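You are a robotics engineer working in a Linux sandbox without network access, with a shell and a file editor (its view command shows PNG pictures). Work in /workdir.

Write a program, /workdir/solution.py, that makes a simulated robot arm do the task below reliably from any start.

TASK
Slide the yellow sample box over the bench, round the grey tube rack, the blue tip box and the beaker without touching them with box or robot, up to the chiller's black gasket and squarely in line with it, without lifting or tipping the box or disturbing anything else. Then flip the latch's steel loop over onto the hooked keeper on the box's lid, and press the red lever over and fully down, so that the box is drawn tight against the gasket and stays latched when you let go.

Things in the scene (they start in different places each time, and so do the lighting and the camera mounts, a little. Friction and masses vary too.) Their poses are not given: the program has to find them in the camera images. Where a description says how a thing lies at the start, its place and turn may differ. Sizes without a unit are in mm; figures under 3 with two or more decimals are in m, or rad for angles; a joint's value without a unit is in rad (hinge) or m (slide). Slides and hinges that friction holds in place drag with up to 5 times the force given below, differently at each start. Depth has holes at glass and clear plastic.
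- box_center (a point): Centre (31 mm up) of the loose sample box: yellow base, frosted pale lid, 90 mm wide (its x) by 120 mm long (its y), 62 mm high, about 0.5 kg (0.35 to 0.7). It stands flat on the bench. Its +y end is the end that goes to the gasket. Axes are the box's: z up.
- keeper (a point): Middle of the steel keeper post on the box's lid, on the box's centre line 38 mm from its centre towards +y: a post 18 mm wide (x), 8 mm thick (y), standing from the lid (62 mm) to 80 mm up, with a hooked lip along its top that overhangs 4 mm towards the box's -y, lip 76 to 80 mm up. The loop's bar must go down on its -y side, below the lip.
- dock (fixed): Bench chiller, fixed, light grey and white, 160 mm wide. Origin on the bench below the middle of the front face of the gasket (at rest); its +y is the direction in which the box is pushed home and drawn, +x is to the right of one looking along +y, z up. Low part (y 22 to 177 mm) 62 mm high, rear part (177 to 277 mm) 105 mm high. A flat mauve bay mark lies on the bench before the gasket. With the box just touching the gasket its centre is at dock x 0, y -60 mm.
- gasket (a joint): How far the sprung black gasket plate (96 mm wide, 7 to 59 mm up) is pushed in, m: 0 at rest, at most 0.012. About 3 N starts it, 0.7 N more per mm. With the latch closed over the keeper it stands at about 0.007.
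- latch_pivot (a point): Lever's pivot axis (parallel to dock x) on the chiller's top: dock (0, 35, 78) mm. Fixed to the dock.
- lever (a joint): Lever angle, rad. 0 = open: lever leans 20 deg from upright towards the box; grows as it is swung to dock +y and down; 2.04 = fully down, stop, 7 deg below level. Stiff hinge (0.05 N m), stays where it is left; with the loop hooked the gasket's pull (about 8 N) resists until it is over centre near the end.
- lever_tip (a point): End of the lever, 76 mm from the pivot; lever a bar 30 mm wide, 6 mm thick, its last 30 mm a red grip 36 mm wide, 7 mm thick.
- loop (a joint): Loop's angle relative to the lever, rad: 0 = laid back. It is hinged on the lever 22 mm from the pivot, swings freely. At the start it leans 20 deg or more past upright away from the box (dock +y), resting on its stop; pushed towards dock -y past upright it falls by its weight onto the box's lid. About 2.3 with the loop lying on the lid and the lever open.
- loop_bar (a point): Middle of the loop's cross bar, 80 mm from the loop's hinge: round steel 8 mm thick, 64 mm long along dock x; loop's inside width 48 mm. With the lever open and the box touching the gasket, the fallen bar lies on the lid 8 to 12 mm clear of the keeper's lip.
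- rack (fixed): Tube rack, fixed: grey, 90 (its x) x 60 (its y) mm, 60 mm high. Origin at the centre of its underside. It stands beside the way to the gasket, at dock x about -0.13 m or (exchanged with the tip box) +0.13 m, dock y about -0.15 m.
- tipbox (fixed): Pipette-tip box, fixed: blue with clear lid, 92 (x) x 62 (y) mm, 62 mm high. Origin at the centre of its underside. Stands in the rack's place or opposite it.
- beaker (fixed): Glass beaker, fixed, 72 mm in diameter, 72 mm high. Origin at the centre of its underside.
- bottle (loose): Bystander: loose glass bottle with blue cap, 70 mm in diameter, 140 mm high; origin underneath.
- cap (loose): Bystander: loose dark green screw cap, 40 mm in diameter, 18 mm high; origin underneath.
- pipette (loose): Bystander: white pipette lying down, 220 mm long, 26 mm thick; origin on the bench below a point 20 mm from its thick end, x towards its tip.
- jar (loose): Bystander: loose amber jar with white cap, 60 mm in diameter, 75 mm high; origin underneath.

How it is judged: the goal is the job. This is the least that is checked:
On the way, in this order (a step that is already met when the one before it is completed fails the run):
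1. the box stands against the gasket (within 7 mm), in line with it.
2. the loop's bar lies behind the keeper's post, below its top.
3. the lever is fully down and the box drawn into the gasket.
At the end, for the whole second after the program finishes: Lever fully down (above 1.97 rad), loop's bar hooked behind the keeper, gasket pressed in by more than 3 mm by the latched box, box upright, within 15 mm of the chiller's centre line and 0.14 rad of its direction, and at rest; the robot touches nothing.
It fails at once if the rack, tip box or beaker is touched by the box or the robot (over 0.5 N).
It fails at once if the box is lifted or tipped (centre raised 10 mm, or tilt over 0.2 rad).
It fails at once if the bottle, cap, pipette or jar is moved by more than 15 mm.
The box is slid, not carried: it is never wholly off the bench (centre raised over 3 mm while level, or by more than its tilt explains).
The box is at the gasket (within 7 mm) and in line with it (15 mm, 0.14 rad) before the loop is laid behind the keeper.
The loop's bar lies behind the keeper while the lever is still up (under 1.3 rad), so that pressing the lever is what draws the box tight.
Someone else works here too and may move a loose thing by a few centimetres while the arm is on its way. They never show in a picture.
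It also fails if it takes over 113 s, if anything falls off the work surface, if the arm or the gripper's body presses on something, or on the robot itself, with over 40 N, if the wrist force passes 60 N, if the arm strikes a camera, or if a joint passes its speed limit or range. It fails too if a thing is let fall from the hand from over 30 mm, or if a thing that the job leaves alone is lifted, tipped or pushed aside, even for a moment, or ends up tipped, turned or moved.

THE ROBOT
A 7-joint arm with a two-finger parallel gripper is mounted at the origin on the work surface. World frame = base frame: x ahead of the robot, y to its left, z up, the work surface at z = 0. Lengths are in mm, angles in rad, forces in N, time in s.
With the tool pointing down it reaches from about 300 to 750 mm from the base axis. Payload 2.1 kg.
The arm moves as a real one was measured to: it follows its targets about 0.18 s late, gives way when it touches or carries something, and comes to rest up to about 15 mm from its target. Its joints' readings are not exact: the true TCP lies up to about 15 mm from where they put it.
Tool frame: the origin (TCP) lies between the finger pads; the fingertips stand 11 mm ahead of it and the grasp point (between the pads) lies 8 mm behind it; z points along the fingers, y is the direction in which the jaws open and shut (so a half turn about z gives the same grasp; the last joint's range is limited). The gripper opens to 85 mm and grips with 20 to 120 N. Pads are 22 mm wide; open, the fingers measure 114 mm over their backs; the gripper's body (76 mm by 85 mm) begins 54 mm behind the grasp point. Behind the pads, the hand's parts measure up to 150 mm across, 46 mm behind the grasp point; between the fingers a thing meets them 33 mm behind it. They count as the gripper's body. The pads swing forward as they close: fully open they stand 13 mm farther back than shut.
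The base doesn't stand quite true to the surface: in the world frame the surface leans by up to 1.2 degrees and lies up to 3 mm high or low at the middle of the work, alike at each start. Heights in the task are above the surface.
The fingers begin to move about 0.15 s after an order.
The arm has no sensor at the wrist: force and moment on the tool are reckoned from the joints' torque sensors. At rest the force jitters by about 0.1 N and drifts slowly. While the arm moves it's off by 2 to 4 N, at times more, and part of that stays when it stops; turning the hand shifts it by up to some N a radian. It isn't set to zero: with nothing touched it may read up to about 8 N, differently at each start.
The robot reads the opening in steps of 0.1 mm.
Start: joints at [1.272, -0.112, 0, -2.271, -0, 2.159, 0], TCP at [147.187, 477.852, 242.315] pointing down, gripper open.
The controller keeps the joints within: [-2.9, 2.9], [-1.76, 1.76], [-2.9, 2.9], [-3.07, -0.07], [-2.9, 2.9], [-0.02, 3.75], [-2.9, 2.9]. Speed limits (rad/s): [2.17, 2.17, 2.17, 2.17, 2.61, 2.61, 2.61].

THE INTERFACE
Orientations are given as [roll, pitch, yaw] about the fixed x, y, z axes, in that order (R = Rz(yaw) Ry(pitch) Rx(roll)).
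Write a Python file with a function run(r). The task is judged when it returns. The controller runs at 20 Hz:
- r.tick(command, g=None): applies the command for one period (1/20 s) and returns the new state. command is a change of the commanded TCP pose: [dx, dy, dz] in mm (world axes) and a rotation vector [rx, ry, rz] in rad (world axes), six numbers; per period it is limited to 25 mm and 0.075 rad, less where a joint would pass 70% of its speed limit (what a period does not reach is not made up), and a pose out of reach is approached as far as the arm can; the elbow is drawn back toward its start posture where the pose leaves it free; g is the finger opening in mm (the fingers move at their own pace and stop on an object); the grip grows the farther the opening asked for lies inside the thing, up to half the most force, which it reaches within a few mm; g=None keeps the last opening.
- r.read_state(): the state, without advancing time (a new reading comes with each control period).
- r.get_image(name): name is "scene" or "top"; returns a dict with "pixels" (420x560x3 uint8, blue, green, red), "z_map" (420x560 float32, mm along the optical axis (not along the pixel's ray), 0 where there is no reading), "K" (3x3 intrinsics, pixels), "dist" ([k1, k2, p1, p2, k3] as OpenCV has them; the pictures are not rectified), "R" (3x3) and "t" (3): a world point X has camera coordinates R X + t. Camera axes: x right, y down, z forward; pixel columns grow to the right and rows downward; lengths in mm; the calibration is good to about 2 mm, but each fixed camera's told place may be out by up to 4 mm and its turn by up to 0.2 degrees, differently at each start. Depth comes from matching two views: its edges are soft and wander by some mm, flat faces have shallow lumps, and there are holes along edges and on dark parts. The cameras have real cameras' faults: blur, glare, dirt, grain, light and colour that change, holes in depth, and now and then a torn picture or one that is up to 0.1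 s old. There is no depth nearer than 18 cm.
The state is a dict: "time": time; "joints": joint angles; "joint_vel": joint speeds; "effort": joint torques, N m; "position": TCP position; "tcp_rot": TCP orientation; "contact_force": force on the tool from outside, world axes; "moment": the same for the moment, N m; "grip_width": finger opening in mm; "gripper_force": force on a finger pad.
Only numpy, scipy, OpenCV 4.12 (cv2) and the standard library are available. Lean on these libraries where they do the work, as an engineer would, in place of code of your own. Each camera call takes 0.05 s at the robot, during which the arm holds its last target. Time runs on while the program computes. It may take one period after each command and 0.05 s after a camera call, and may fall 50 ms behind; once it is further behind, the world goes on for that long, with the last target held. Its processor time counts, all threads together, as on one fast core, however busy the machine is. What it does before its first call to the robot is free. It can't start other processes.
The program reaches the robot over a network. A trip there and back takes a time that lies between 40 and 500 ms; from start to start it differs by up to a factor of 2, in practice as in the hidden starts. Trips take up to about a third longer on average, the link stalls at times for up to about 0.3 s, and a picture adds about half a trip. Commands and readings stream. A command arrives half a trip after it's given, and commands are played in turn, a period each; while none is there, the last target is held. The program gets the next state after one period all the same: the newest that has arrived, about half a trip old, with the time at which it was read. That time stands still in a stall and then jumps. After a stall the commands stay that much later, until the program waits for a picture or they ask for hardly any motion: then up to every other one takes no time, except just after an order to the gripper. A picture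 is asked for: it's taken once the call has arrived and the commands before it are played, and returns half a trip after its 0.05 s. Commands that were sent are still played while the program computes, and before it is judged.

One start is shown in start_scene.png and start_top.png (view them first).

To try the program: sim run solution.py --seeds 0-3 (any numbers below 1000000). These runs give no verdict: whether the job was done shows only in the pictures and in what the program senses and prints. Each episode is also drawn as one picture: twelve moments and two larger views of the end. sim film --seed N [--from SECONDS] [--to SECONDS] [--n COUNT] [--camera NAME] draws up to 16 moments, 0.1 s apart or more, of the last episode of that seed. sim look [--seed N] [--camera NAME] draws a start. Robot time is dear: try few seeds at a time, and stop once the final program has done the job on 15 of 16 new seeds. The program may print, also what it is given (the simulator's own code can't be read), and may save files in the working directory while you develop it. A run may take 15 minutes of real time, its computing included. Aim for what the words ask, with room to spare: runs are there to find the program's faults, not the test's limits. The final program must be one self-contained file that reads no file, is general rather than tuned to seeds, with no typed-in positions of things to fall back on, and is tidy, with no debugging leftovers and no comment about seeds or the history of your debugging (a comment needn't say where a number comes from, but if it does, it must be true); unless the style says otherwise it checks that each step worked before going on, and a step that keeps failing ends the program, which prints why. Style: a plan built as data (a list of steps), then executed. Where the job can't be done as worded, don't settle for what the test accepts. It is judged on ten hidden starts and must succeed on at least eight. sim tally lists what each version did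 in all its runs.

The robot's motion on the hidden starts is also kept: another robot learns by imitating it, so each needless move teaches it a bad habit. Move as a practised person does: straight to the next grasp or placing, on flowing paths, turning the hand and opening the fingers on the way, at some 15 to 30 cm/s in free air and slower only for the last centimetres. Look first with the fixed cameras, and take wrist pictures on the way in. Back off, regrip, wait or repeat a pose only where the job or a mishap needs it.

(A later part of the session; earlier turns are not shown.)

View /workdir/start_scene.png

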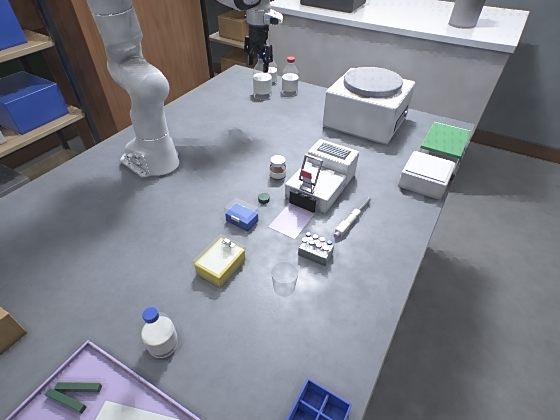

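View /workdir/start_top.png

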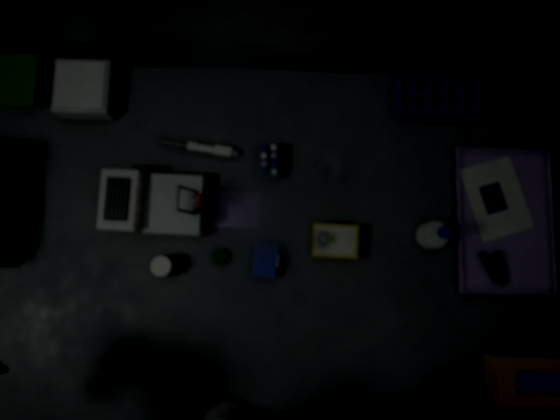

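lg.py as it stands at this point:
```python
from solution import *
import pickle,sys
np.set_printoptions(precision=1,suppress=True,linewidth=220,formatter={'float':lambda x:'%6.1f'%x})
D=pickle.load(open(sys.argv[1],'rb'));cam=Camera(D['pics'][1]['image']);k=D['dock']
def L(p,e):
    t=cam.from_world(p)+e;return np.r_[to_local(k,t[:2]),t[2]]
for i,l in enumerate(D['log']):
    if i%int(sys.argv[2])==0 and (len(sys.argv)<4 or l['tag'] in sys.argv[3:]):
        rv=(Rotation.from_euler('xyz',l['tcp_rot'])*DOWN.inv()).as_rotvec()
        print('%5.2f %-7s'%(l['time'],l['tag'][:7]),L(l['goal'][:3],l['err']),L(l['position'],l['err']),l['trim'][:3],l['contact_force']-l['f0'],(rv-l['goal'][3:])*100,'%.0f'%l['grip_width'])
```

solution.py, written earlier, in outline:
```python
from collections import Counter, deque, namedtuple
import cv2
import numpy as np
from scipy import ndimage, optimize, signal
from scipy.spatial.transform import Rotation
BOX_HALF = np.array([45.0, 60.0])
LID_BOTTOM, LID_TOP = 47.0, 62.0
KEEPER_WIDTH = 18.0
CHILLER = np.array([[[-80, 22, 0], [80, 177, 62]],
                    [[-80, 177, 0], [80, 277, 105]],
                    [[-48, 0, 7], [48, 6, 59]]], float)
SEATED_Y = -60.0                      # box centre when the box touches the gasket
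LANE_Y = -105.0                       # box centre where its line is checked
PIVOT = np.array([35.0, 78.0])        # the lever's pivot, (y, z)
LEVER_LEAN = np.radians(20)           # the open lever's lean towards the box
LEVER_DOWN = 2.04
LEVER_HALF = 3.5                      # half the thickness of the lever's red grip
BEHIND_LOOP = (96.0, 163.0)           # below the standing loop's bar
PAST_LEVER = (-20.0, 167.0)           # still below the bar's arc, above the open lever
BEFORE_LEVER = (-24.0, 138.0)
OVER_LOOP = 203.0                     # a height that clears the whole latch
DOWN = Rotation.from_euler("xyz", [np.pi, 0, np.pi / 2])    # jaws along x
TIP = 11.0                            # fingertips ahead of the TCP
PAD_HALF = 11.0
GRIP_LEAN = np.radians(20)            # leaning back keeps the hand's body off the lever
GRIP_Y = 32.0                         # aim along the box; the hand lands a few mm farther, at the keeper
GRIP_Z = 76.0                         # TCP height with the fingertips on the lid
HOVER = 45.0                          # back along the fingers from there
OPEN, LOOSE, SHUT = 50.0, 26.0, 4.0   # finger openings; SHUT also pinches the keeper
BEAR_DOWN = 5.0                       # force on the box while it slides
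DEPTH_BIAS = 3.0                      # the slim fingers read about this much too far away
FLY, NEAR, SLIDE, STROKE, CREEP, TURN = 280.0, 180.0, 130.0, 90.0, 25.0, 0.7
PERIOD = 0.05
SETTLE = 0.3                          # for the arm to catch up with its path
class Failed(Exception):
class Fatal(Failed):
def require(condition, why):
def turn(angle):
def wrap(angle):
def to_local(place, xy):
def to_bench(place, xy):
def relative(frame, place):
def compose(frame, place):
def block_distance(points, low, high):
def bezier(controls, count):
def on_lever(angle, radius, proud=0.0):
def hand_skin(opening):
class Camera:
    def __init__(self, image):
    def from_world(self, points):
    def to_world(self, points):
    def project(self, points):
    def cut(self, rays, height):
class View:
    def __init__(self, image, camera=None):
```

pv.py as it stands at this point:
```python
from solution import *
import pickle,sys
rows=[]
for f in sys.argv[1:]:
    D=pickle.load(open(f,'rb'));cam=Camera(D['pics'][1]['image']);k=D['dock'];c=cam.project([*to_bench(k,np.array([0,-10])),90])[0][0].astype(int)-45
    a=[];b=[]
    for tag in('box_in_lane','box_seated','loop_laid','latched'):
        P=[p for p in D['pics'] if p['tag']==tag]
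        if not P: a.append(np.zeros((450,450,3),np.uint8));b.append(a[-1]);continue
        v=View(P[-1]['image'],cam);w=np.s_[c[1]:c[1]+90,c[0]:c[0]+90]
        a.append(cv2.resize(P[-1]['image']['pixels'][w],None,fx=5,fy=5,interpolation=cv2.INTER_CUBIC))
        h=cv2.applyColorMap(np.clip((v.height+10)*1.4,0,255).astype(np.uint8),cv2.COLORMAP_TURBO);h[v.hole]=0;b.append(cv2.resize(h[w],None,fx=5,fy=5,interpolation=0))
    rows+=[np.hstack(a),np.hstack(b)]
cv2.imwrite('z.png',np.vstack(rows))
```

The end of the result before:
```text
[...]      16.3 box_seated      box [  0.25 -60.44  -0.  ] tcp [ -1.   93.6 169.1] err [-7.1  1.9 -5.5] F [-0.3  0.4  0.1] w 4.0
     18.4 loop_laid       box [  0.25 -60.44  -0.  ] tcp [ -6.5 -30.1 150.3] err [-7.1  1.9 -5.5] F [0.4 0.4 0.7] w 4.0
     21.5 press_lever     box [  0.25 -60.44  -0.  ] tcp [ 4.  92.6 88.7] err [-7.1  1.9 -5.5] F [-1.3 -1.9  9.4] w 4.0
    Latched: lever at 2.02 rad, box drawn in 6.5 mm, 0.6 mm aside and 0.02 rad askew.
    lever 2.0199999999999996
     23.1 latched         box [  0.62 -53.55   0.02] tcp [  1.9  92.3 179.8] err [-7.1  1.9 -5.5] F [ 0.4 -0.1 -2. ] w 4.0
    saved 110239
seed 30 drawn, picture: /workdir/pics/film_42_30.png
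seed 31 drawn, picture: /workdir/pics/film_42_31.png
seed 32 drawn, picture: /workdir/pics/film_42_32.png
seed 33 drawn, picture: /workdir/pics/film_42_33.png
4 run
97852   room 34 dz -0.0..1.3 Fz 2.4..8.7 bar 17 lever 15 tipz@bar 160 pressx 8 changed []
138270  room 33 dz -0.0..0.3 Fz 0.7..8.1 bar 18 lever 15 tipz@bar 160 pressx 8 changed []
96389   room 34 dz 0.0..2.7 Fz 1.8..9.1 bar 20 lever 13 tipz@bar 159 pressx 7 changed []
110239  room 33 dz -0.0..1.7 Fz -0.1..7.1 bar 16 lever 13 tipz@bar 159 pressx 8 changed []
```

```bash
cd /workdir; for f in 96389 110239; do python3 lg.py data/run_$f.pkl 4 slide seat | cut -c1-14,37-140; echo; done
```

```text
 8.25 slide    [ -88.2 -287.3   78.2] [  -5.8   -1.5   -6.0] [   1.7   -1.8    8.4] [   0.2    0.0    0.4] 16
 8.43 slide    [ -88.6 -287.2   78.2] [  -5.8   -1.5   -4.9] [   1.6   -1.9    7.6] [   0.2    0.5    2.7] 16
 8.65 slide    [ -89.0 -287.1   78.2] [  -5.5   -1.6   -4.1] [   2.2   -0.7    7.4] [   0.1    1.1    5.9] 16
 8.84 slide    [ -89.2 -286.9   78.3] [  -5.2   -1.7   -3.8] [   1.3   -2.7    3.7] [  -0.1    1.8    8.2] 16
 9.06 slide    [ -77.7 -280.2   78.7] [  -5.0   -2.0   -4.1] [  -3.0   -1.3    3.0] [  -0.4    2.4    7.5] 16
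 9.27 slide    [ -50.6 -266.3   79.1] [  -4.7   -2.5   -4.8] [  -0.6   -0.5    4.9] [  -0.3    2.1    5.5] 16
 9.41 slide    [ -34.7 -256.2   79.3] [  -4.4   -2.9   -5.2] [  -2.3   -2.0    3.1] [  -0.1    1.9    3.9] 16
 9.66 slide    [ -15.9 -231.3   79.8] [  -4.0   -3.3   -5.8] [  -0.7   -2.7    4.1] [   0.4    2.1    1.9] 16
 9.85 slide    [  -8.0 -207.8   79.9] [  -3.4   -3.4   -6.1] [  -0.0   -2.8    3.3] [   0.2    1.8    1.4] 16
10.06 slide    [  -2.3 -180.9   80.0] [  -3.1   -3.5   -6.5] [   0.1   -2.3    4.3] [   0.2    1.6    1.3] 16
10.24 slide    [   1.0 -158.2   79.8] [  -3.2   -3.5   -6.6] [  -0.7   -1.9    7.4] [  -0.0    1.2    1.3] 16
10.46 slide    [   3.1 -131.5   79.9] [  -3.6   -3.4   -5.9] [  -0.3   -4.7    7.8] [  -0.2    0.7    1.3] 16
10.66 slide    [   2.4 -105.1   80.1] [  -4.2   -3.3   -5.1] [  -0.9   -3.8    7.5] [  -0.4    0.4    1.2] 16
10.85 slide    [   1.5  -81.6   80.2] [  -4.5   -3.3   -4.2] [  -0.3   -3.1    9.1] [  -0.5    0.3    1.2] 16
11.72 seat     [  -4.1  -76.4   76.0] [  -5.4   -0.3   -5.5] [   1.4   -0.4    6.8] [  -0.0    0.0    0.1] 16
11.93 seat     [  -4.1  -76.4   76.0] [  -5.4   -0.3   -5.0] [   1.3   -0.5    6.7] [  -0.0    0.1    0.6] 16
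12.12 seat     [  -4.1  -76.3   76.0] [  -5.4   -0.3   -4.5] [   0.7   -1.9    7.1] [  -0.0    0.2    1.1] 16
12.32 seat     [  -4.3  -73.1   76.1] [  -5.4   -0.3   -4.0] [  -0.1   -2.9    4.6] [   0.1    0.4    0.7] 16
12.53 seat     [  -5.0  -62.4   76.2] [  -5.1   -0.4   -4.1] [   0.6   -2.5    2.0] [   0.1    0.5    0.2] 16
12.72 seat     [  -5.7  -51.2   76.4] [  -4.1   -0.5   -4.9] [  -0.1   -1.7    2.3] [   0.1    0.6   -0.4] 16
12.93 seat     [  -6.1  -43.4   76.5] [  -2.7   -0.6   -5.6] [   0.2   -1.5    1.8] [   0.1    0.5   -0.6] 16
13.13 seat     [  -6.2  -39.8   76.4] [  -1.0   -0.7   -6.4] [   0.9   -2.3    3.2] [   0.1    0.4   -0.5] 16
13.31 seat     [  -6.1  -36.9   76.4] [   0.8   -0.7   -7.0] [   0.1   -1.9    2.8] [   0.1    0.3   -0.4] 16
13.53 seat     [  -5.4  -31.0   76.4] [   2.5   -0.8   -7.5] [  -1.3   -2.0    4.2] [   0.2    0.2   -0.3] 16
13.72 seat     [  -3.7  -25.8   76.5] [   3.9   -0.7   -7.9] [  -3.7   -4.9    6.0] [   0.3    0.2   -0.2] 16
13.93 seat     [  -3.6  -25.6   76.5] [   5.0   -0.7   -7.9] [  -3.7   -5.9    5.9] [  -0.0    0.2   -0.2] 16

 7.80 slide    [ -89.6 -322.8   79.9] [  -5.3   -0.7   -5.7] [   1.9   -2.8    6.3] [   0.3   -0.1    0.3] 16
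 8.02 slide    [ -90.0 -322.6   79.9] [  -5.2   -0.8   -5.4] [   1.6   -2.2    6.3] [   0.3    0.2    1.4] 16
 8.20 slide    [ -90.4 -321.8   80.0] [  -4.9   -0.9   -5.1] [   0.3   -4.4    5.7] [   0.2    0.6    2.3] 16
 8.41 slide    [ -86.0 -308.7   80.1] [  -4.5   -1.3   -4.8] [  -1.6   -3.8    2.3] [   0.4    1.2    2.2] 16
 8.62 slide    [ -72.9 -281.0   80.3] [  -3.6   -1.9   -5.4] [  -1.2   -3.0    1.2] [   0.4    1.6    2.1] 16
 8.82 slide    [ -57.1 -257.5   80.6] [  -2.6   -2.6   -6.5] [  -0.9   -2.1    0.2] [   0.3    1.7    1.9] 16
 9.02 slide    [ -43.6 -236.5   80.7] [  -1.8   -3.0   -7.6] [  -1.3   -2.3    1.7] [   0.2    1.6    1.6] 16
 9.21 slide    [ -30.9 -215.9   80.8] [  -1.2   -3.4   -8.5] [  -1.9   -1.2    2.0] [   0.1    1.3    1.3] 16
 9.39 slide    [ -19.5 -195.1   80.8] [  -0.7   -3.5   -9.3] [  -1.1   -2.5    2.2] [   0.0    1.0    0.9] 16
 9.61 slide    [  -8.7 -169.4   80.9] [  -0.6   -3.6   -9.7] [  -1.5   -1.8    4.1] [  -0.1    0.6    0.5] 16
 9.80 slide    [  -2.6 -145.5   81.1] [  -0.6   -3.7  -10.0] [  -0.8   -2.4    4.1] [  -0.1    0.4    0.3] 16
10.02 slide    [   0.6 -117.5   81.2] [  -0.7   -3.7  -10.1] [  -0.4   -2.8    5.1] [  -0.2    0.1    0.2] 16
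10.22 slide    [   1.2  -91.7   81.2] [  -0.9   -3.5  -10.0] [  -0.3   -2.5    5.0] [  -0.2    0.0    0.1] 16
10.42 slide    [   0.9  -72.7   81.3] [  -1.2   -3.6   -9.9] [   0.8   -2.0    4.9] [  -0.2    0.0    0.3] 16
11.11 seat     [  -3.2  -73.4   76.0] [  -2.1   -2.0  -11.5] [   0.7   -2.1    4.7] [  -0.0    0.0    0.1] 16
11.30 seat     [  -3.2  -73.4   76.0] [  -2.1   -2.0  -11.7] [   0.7   -2.1    4.5] [  -0.0    0.1    0.6] 16
11.49 seat     [  -3.2  -73.4   76.0] [  -2.1   -2.0  -11.8] [   0.4   -3.2    4.7] [   0.0    0.3    1.2] 16
11.69 seat     [  -2.7  -70.4   76.0] [  -2.1   -2.0  -11.9] [  -0.6   -4.0    5.2] [  -0.1    0.3    1.1] 16
11.88 seat     [  -1.8  -61.9   76.0] [  -2.1   -2.0  -11.8] [  -1.2   -3.3    5.3] [  -0.0    0.2    0.6] 16
12.09 seat     [  -0.8  -50.1   76.1] [  -2.2   -2.0  -11.7] [  -0.9   -3.1    5.4] [  -0.0    0.1   -0.0] 16
12.30 seat     [  -0.5  -43.0   76.1] [  -2.2   -2.0  -11.6] [  -1.0   -2.8    5.2] [  -0.0    0.1    0.0] 16
12.50 seat     [  -0.3  -39.8   76.2] [  -2.1   -2.0  -11.5] [   0.1   -3.9    4.8] [  -0.0    0.1    0.2] 16
12.70 seat     [  -0.2  -35.5   76.2] [  -2.0   -2.0  -11.5] [  -0.8   -3.2    5.8] [  -0.0    0.1    0.3] 16
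12.89 seat     [  -0.1  -30.3   76.2] [  -2.0   -2.0  -11.3] [  -0.2   -3.0    6.2] [  -0.0    0.1    0.4] 16
13.09 seat     [  -0.0  -25.1   76.2] [  -1.9   -2.0  -11.0] [   0.6   -3.1    5.6] [  -0.0    0.1    0.3] 16
```

```bash
cd /workdir; md5sum solution.py; sim run solution.py --seeds 100-103 | grep -v printed; sim run solution.py --seeds 104-107 | grep -v printed
```

```text
235ec30d4d6971ab3b49b2589c0674f9  solution.py
seed 100: ran (23.82 s, 0.21 s of it while the program computed)
  peaks (forces smoothed over 0.04 s; joint_speed as a share of its limit): {'wrist_N': 18.16, 'joint_speed': 0.55}
    Latched: lever at 2.02 rad, box drawn in 5.8 mm, -2.0 mm aside and -0.01 rad askew.
seed 101: ran (24.37 s, 0.21 s of it while the program computed)
  peaks (forces smoothed over 0.04 s; joint_speed as a share of its limit): {'wrist_N': 12.13, 'joint_speed': 0.54}
    Latched: lever at 2.02 rad, box drawn in 4.4 mm, -0.9 mm aside and -0.01 rad askew.
seed 102: ran (25.75 s, 0.2 s of it while the program computed)
  peaks (forces smoothed over 0.04 s; joint_speed as a share of its limit): {'wrist_N': 20.07, 'joint_speed': 0.59}
    Latched: lever at 2.04 rad, box drawn in 6.3 mm, -1.1 mm aside and 0.01 rad askew.
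seed 103: ran (26.29 s, 0.23 s of it while the program computed)
  peaks (forces smoothed over 0.04 s; joint_speed as a share of its limit): {'wrist_N': 19.27, 'joint_speed': 0.56}
    Latched: lever at 2.04 rad, box drawn in 5.8 mm, -1.7 mm aside and 0.01 rad askew.
seed 100 drawn, picture: /workdir/pics/film_46_100.png
seed 101 drawn, picture: /workdir/pics/film_46_101.png
seed 102 drawn, picture: /workdir/pics/film_46_102.png
seed 103 drawn, picture: /workdir/pics/film_46_103.png
4 run
seed 104: ran (24.85 s, 0.25 s of it while the program computed)
  peaks (forces smoothed over 0.04 s; joint_speed as a share of its limit): {'wrist_N': 16.15, 'joint_speed': 0.59}
    Latched: lever at 2.02 rad, box drawn in 6.9 mm, -3.2 mm aside and -0.00 rad askew.
seed 105: ran (25.5 s, 0.25 s of it while the program computed)
  peaks (forces smoothed over 0.04 s; joint_speed as a share of its limit): {'wrist_N': 18.85, 'joint_speed': 0.61}
    Latched: lever at 2.02 rad, box drawn in 4.9 mm, -1.7 mm aside and 0.00 rad askew.
seed 106: ran (25.28 s, 0.23 s of it while the program computed)
  peaks (forces smoothed over 0.04 s; joint_speed as a share of its limit): {'wrist_N': 19.98, 'joint_speed': 0.48}
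    Latched: lever at 2.00 rad, box drawn in 7.5 mm, -0.8 mm aside and -0.01 rad askew.
seed 107: ran (24.23 s, 0.26 s of it while the program computed)
  peaks (forces smoothed over 0.04 s; joint_speed as a share of its limit): {'wrist_N': 15.23, 'joint_speed': 0.48}
    Latched: lever at 2.02 rad, box drawn in 5.5 mm, -0.6 mm aside and -0.01 rad askew.
seed 104 drawn, picture: /workdir/pics/film_50_104.png
seed 105 drawn, picture: /workdir/pics/film_50_105.png
seed 106 drawn, picture: /workdir/pics/film_50_106.png
seed 107 drawn, picture: /workdir/pics/film_50_107.png
4 run
```

```bash
cd /workdir; sim run solution.py --seeds 108-111 | grep -v printed; sim run solution.py --seeds 112-115 | grep -v printed
python3 - <<'E'
import cv2,glob,numpy as np
ims=[]
for s in range(100,116):
    im=cv2.imread(glob.glob(f'/workdir/pics/film_*_{s}.png')[0]);c=cv2.resize(im[775:1035,810:1070],None,fx=1.75,fy=1.75,interpolation=cv2.INTER_CUBIC)
    cv2.putText(c,str(s),(5,20),0,.7,(0,255,255),2);ims.append(c)
cv2.imwrite('/workdir/z.png',np.vstack([np.hstack(ims[i:i+4]) for i in range(0,16,4)]))
E
```

View /workdir/z.png

```text
seed 108: ran (23.92 s, 0.22 s of it while the program computed)
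  peaks (forces smoothed over 0.04 s; joint_speed as a share of its limit): {'wrist_N': 14.95, 'joint_speed': 0.57}
    Latched: lever at 2.02 rad, box drawn in 6.2 mm, -3.4 mm aside and 0.01 rad askew.
seed 109: ran (24.11 s, 0.22 s of it while the program computed)
  peaks (forces smoothed over 0.04 s; joint_speed as a share of its limit): {'wrist_N': 13.31, 'joint_speed': 0.55}
    flip loop: the loop does not lie behind the keeper; trying again
    Giving up: the loop has fallen, but not behind the keeper
seed 110: ran (24.2 s, 0.22 s of it while the program computed)
  peaks (forces smoothed over 0.04 s; joint_speed as a share of its limit): {'wrist_N': 18.59, 'joint_speed': 0.58}
    Latched: lever at 2.04 rad, box drawn in 5.6 mm, -1.3 mm aside and -0.00 rad askew.
seed 111: ran (24.07 s, 0.17 s of it while the program computed)
  peaks (forces smoothed over 0.04 s; joint_speed as a share of its limit): {'wrist_N': 16.08, 'joint_speed': 0.51}
    Latched: lever at 2.02 rad, box drawn in 7.8 mm, -0.5 mm aside and -0.02 rad askew.
seed 108 drawn, picture: /workdir/pics/film_54_108.png
seed 109 drawn, picture: /workdir/pics/film_54_109.png
seed 110 drawn, picture: /workdir/pics/film_54_110.png
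seed 111 drawn, picture: /workdir/pics/film_54_111.png
4 run
seed 112: ran (24.62 s, 0.22 s of it while the program computed)
  peaks (forces smoothed over 0.04 s; joint_speed as a share of its limit): {'wrist_N': 18.55, 'joint_speed': 0.46}
    Latched: lever at 2.02 rad, box drawn in 6.3 mm, 4.5 mm aside and -0.02 rad askew.
seed 113: ran (24.92 s, 0.22 s of it while the program computed)
  peaks (forces smoothed over 0.04 s; joint_speed as a share of its limit): {'wrist_N': 18.32, 'joint_speed': 0.53}
    Latched: lever at 2.04 rad, box drawn in 6.1 mm, -2.5 mm aside and -0.01 rad askew.
seed 114: ran (24.91 s, 0.23 s of it while the program computed)
  peaks (forces smoothed over 0.04 s; joint_speed as a share of its limit): {'wrist_N': 15.66, 'joint_speed': 0.5}
    Latched: lever at 2.00 rad, box drawn in 5.9 mm, 0.6 mm aside and -0.00 rad askew.
seed 115: ran (26.02 s, 0.22 s of it while the program computed)
  peaks (forces smoothed over 0.04 s; joint_speed as a share of its limit): {'wrist_N': 20.4, 'joint_speed': 0.5}
    Latched: lever at 2.02 rad, box drawn in 5.6 mm, -0.7 mm aside and -0.00 rad askew.
seed 112 drawn, picture: /workdir/pics/film_58_112.png
seed 113 drawn, picture: /workdir/pics/film_58_113.png
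seed 114 drawn, picture: /workdir/pics/film_58_114.png
seed 115 drawn, picture: /workdir/pics/film_58_115.png
4 run
```

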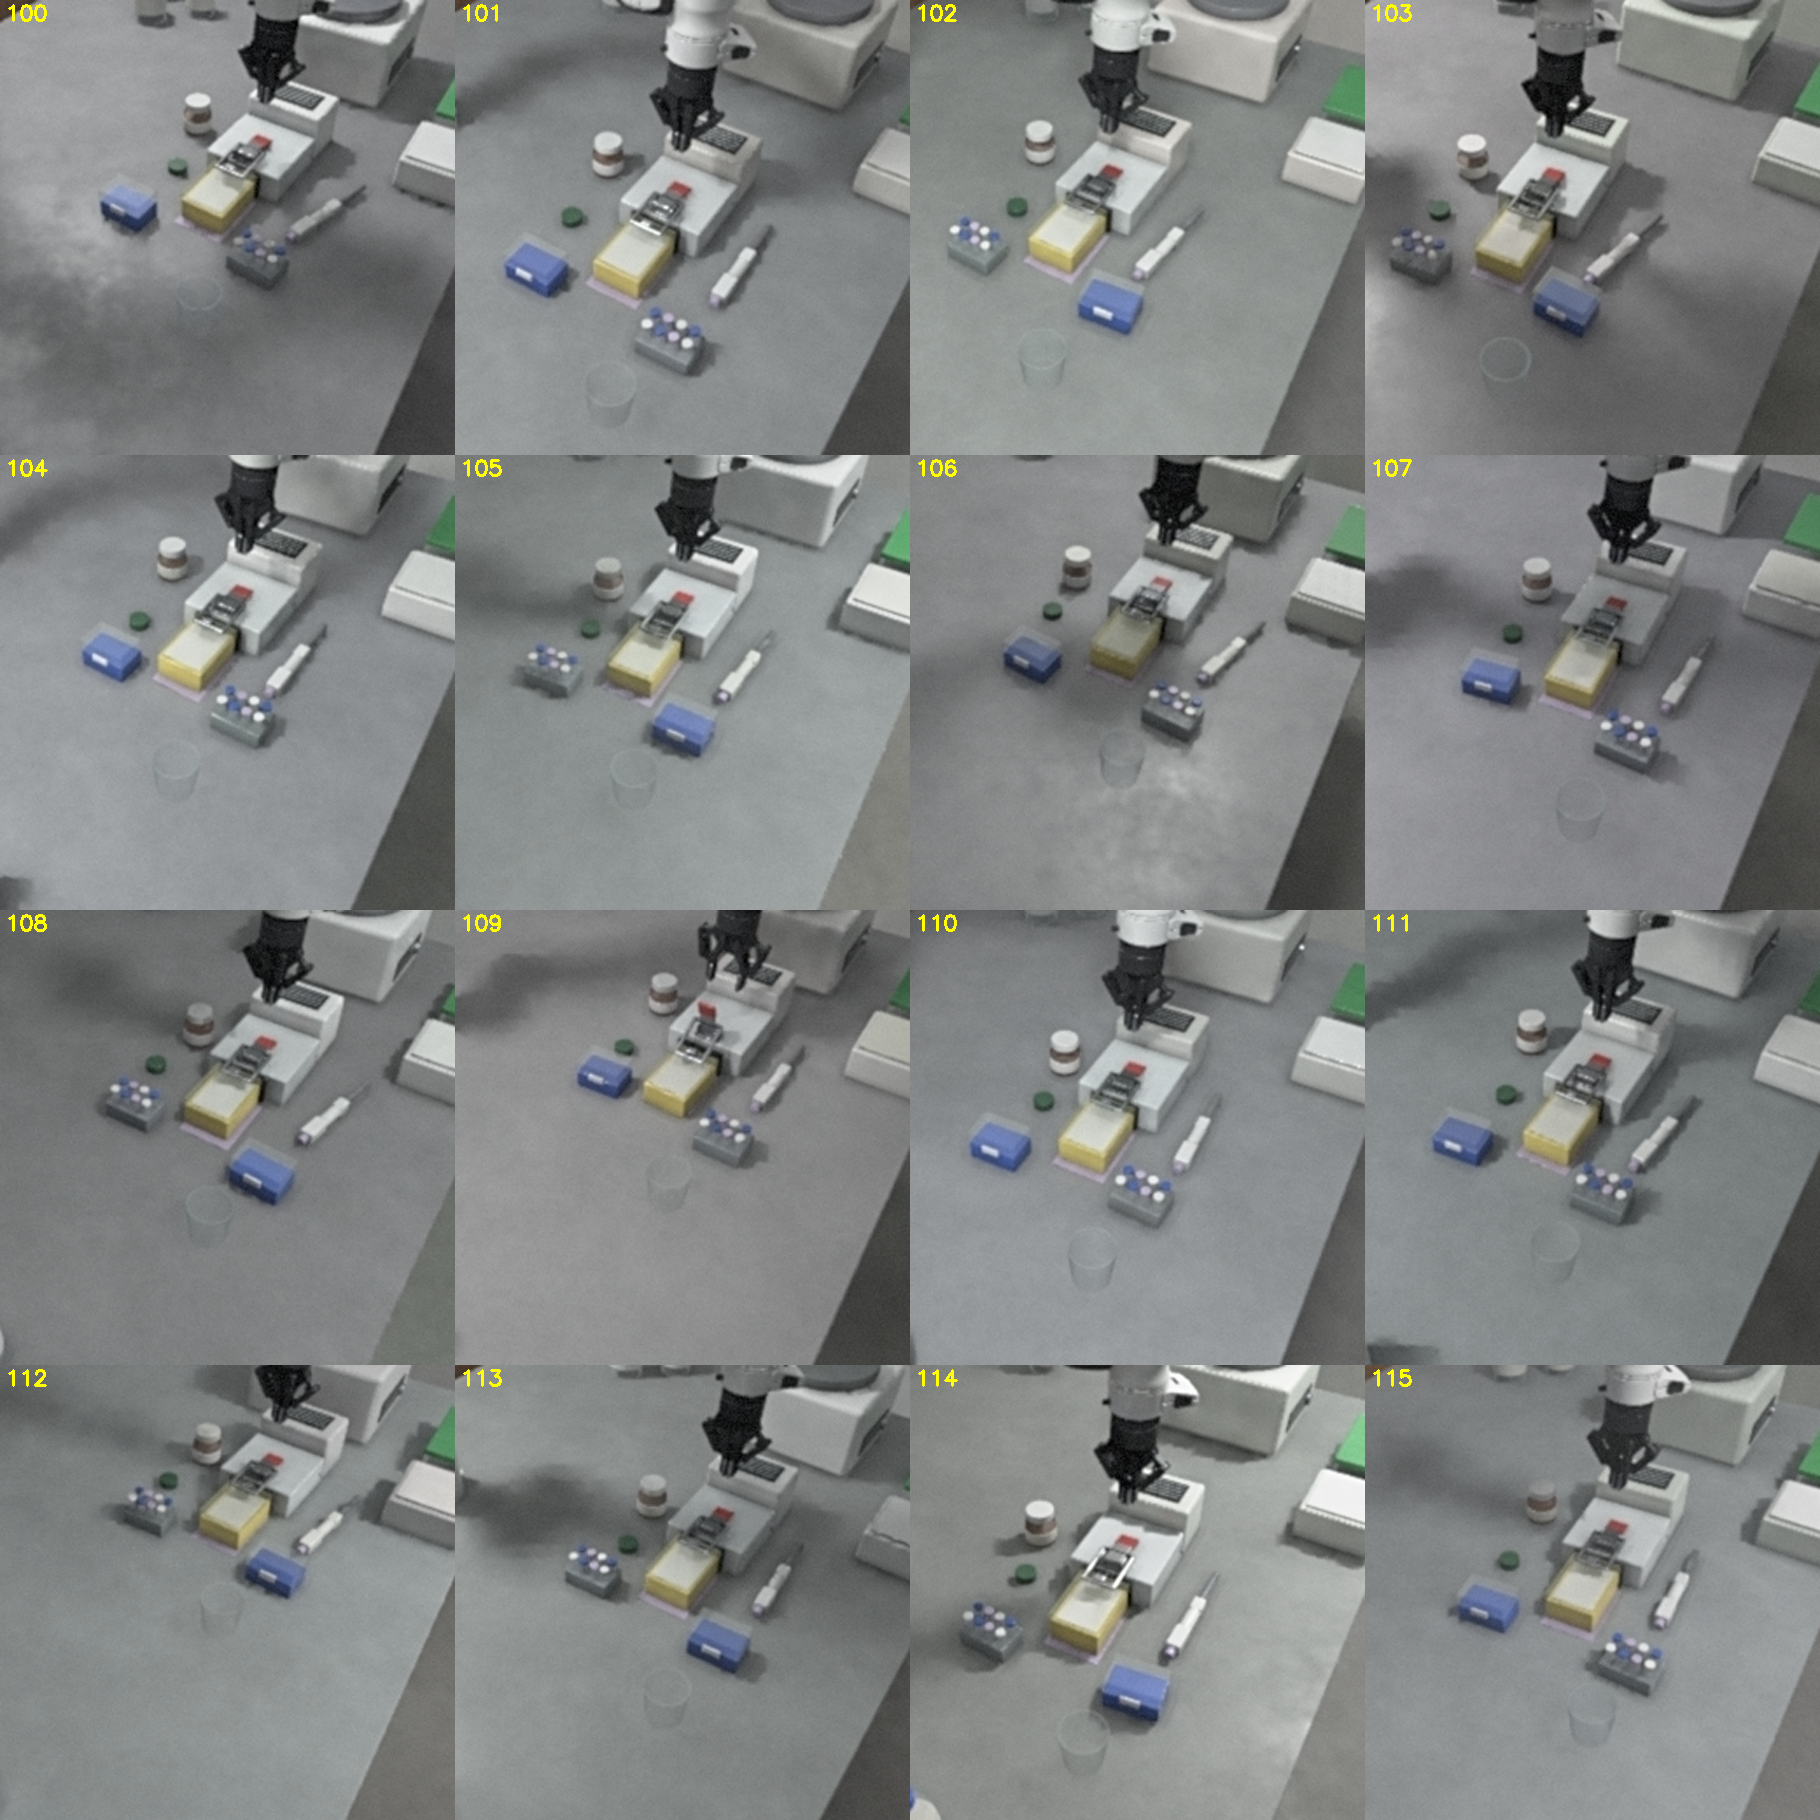

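```bash
cd /workdir; sim run rec.py --seeds 109 | tee o.txt; f=data/run_$(grep saved o.txt | awk '{print $2}').pkl; python3 pv.py $f; cat > lp.py <<'E'
from solution import *
import pickle,glob
for f in sorted(glob.glob('data/run*')):
    D=pickle.load(open(f,'rb'));cam=Camera(D['pics'][1]['image']);o=[]
    for p in D['pics']:
        if p['tag'] in('loop_laid','box_seated'):
            v=View(p['image'],cam);x,y,z=v.local_points(D['dock'],56,76).T;n=int(np.sum((abs(x)<30)&(abs(y+46)<8)))
            x,y=to_local(D['dock'],cam.cut(cam.rays,67)).transpose(2,0,1);m=(abs(x)<30)&(abs(y+46)<9)&~v.hole
            o.append((p['tag'][0],n,int(m.sum()),np.percentile(v.height[m],[10,50,90]).round().tolist() if m.any() else None))
    print(f,o)
E
python3 lp.py
```

View /workdir/z.png

```text
seed 109: ran (24.1 s, 0.24 s of it while the program computed)
  peaks (forces smoothed over 0.04 s; joint_speed as a share of its limit): {'wrist_N': 15.67, 'joint_speed': 0.54}
  printed:
      4.8 reach           box [ -88.99 -348.64    0.  ] tcp [ -89.8 -333.6  116.6] err [0. 0. 0.] F [-0.9 -1.4  0.7] w 50.0
      5.3 aim             box [ -88.63 -348.92    0.  ] tcp [ -88.9 -321.8  113.2] err [-3.2  7.3  0.3] F [-0.9 -1.4  0.7] w 50.0
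      8.0 grasp           box [ -86.43 -348.92    0.  ] tcp [ -86.4 -312.4   80.6] err [-3.2  7.3  0.3] F [ 1.5 -1.1  7.8] w 16.2
     11.4 box_in_lane     box [  -3.55 -106.95    0.03] tcp [  0.7 -69.4  81.9] err [-3.2  7.3  0.3] F [-0.6 -1.2  5.4] w 16.2
     13.6 seat            box [  0. -60.   0.] tcp [ -0.2 -23.9  76.3] err [-8.5  6.4 -5.7] F [-0.1 -3.4  6.3] w 16.2
     16.7 box_seated      box [  0.38 -55.9   -0.01] tcp [ -3.5  90.7 169.6] err [-8.5  6.4 -5.7] F [ 0.2  0.6 -0.4] w 4.0
     19.4 loop_laid       box [  0.38 -55.9   -0.01] tcp [ -5.8 -29.8 150.4] err [-8.5  6.4 -5.7] F [ 0.3 -1.   0.2] w 4.0
    flip loop: the loop does not lie behind the keeper; trying again
     21.8 return_behind_loop box [  0.38 -55.9   -0.01] tcp [  1.7 100.7 169.4] err [-8.5  6.4 -5.7] F [0.  0.1 0.8] w 4.0
    Giving up: the loop has fallen, but not behind the keeper
    saved 142919
seed 109 drawn, picture: /workdir/pics/film_59_109.png
1 run
data/run_101103.pkl [('b', 0, 0, None), ('l', 39, 38, [63.0, 66.0, 70.0])]
data/run_101205.pkl [('b', 0, 0, None), ('l', 37, 33, [65.0, 68.0, 71.0])]
data/run_110239.pkl [('b', 0, 0, None), ('l', 26, 25, [66.0, 69.0, 72.0])]
data/run_112386.pkl [('b', 0, 0, None), ('l', 37, 36, [64.0, 69.0, 72.0])]
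data/run_114234.pkl [('b', 0, 0, None), ('l', 33, 31, [65.0, 68.0, 72.0])]
data/run_114574.pkl [('b', 0, 0, None), ('l', 27, 30, [63.0, 67.0, 72.0])]
data/run_115757.pkl [('b', 0, 0, None), ('l', 33, 30, [65.0, 69.0, 71.0])]
data/run_123811.pkl [('b', 0, 0, None), ('l', 36, 33, [63.0, 67.0, 70.0])]
data/run_129781.pkl [('b', 0, 0, None), ('l', 30, 33, [62.0, 67.0, 70.0])]
data/run_137792.pkl [('b', 0, 0, None), ('l', 37, 37, [64.0, 68.0, 72.0])]
data/run_138270.pkl [('b', 0, 0, None), ('l', 42, 35, [64.0, 67.0, 70.0])]
data/run_142919.pkl [('b', 0, 0, None), ('l', 0, 0, None), ('l', 0, 0, None)]
data/run_91115.pkl [('b', 0, 0, None), ('b', 0, 0, None), ('l', 0, 0, None), ('l', 0, 0, None), ('l', 44, 43, [66.0, 69.0, 72.0])]
data/run_94482.pkl [('b', 0, 0, None), ('l', 35, 34, [64.0, 69.0, 73.0])]
data/run_96389.pkl [('b', 0, 0, None), ('l', 39, 36, [64.0, 68.0, 72.0])]
data/run_97126.pkl [('b', 0, 0, None), ('l', 29, 34, [63.0, 65.0, 69.0])]
data/run_97536.pkl [('b', 0, 0, None), ('l', 35, 34, [63.0, 66.0, 69.0])]
data/run_97852.pkl [('b', 0, 0, None), ('l', 35, 34, [63.0, 68.0, 72.0])]
```

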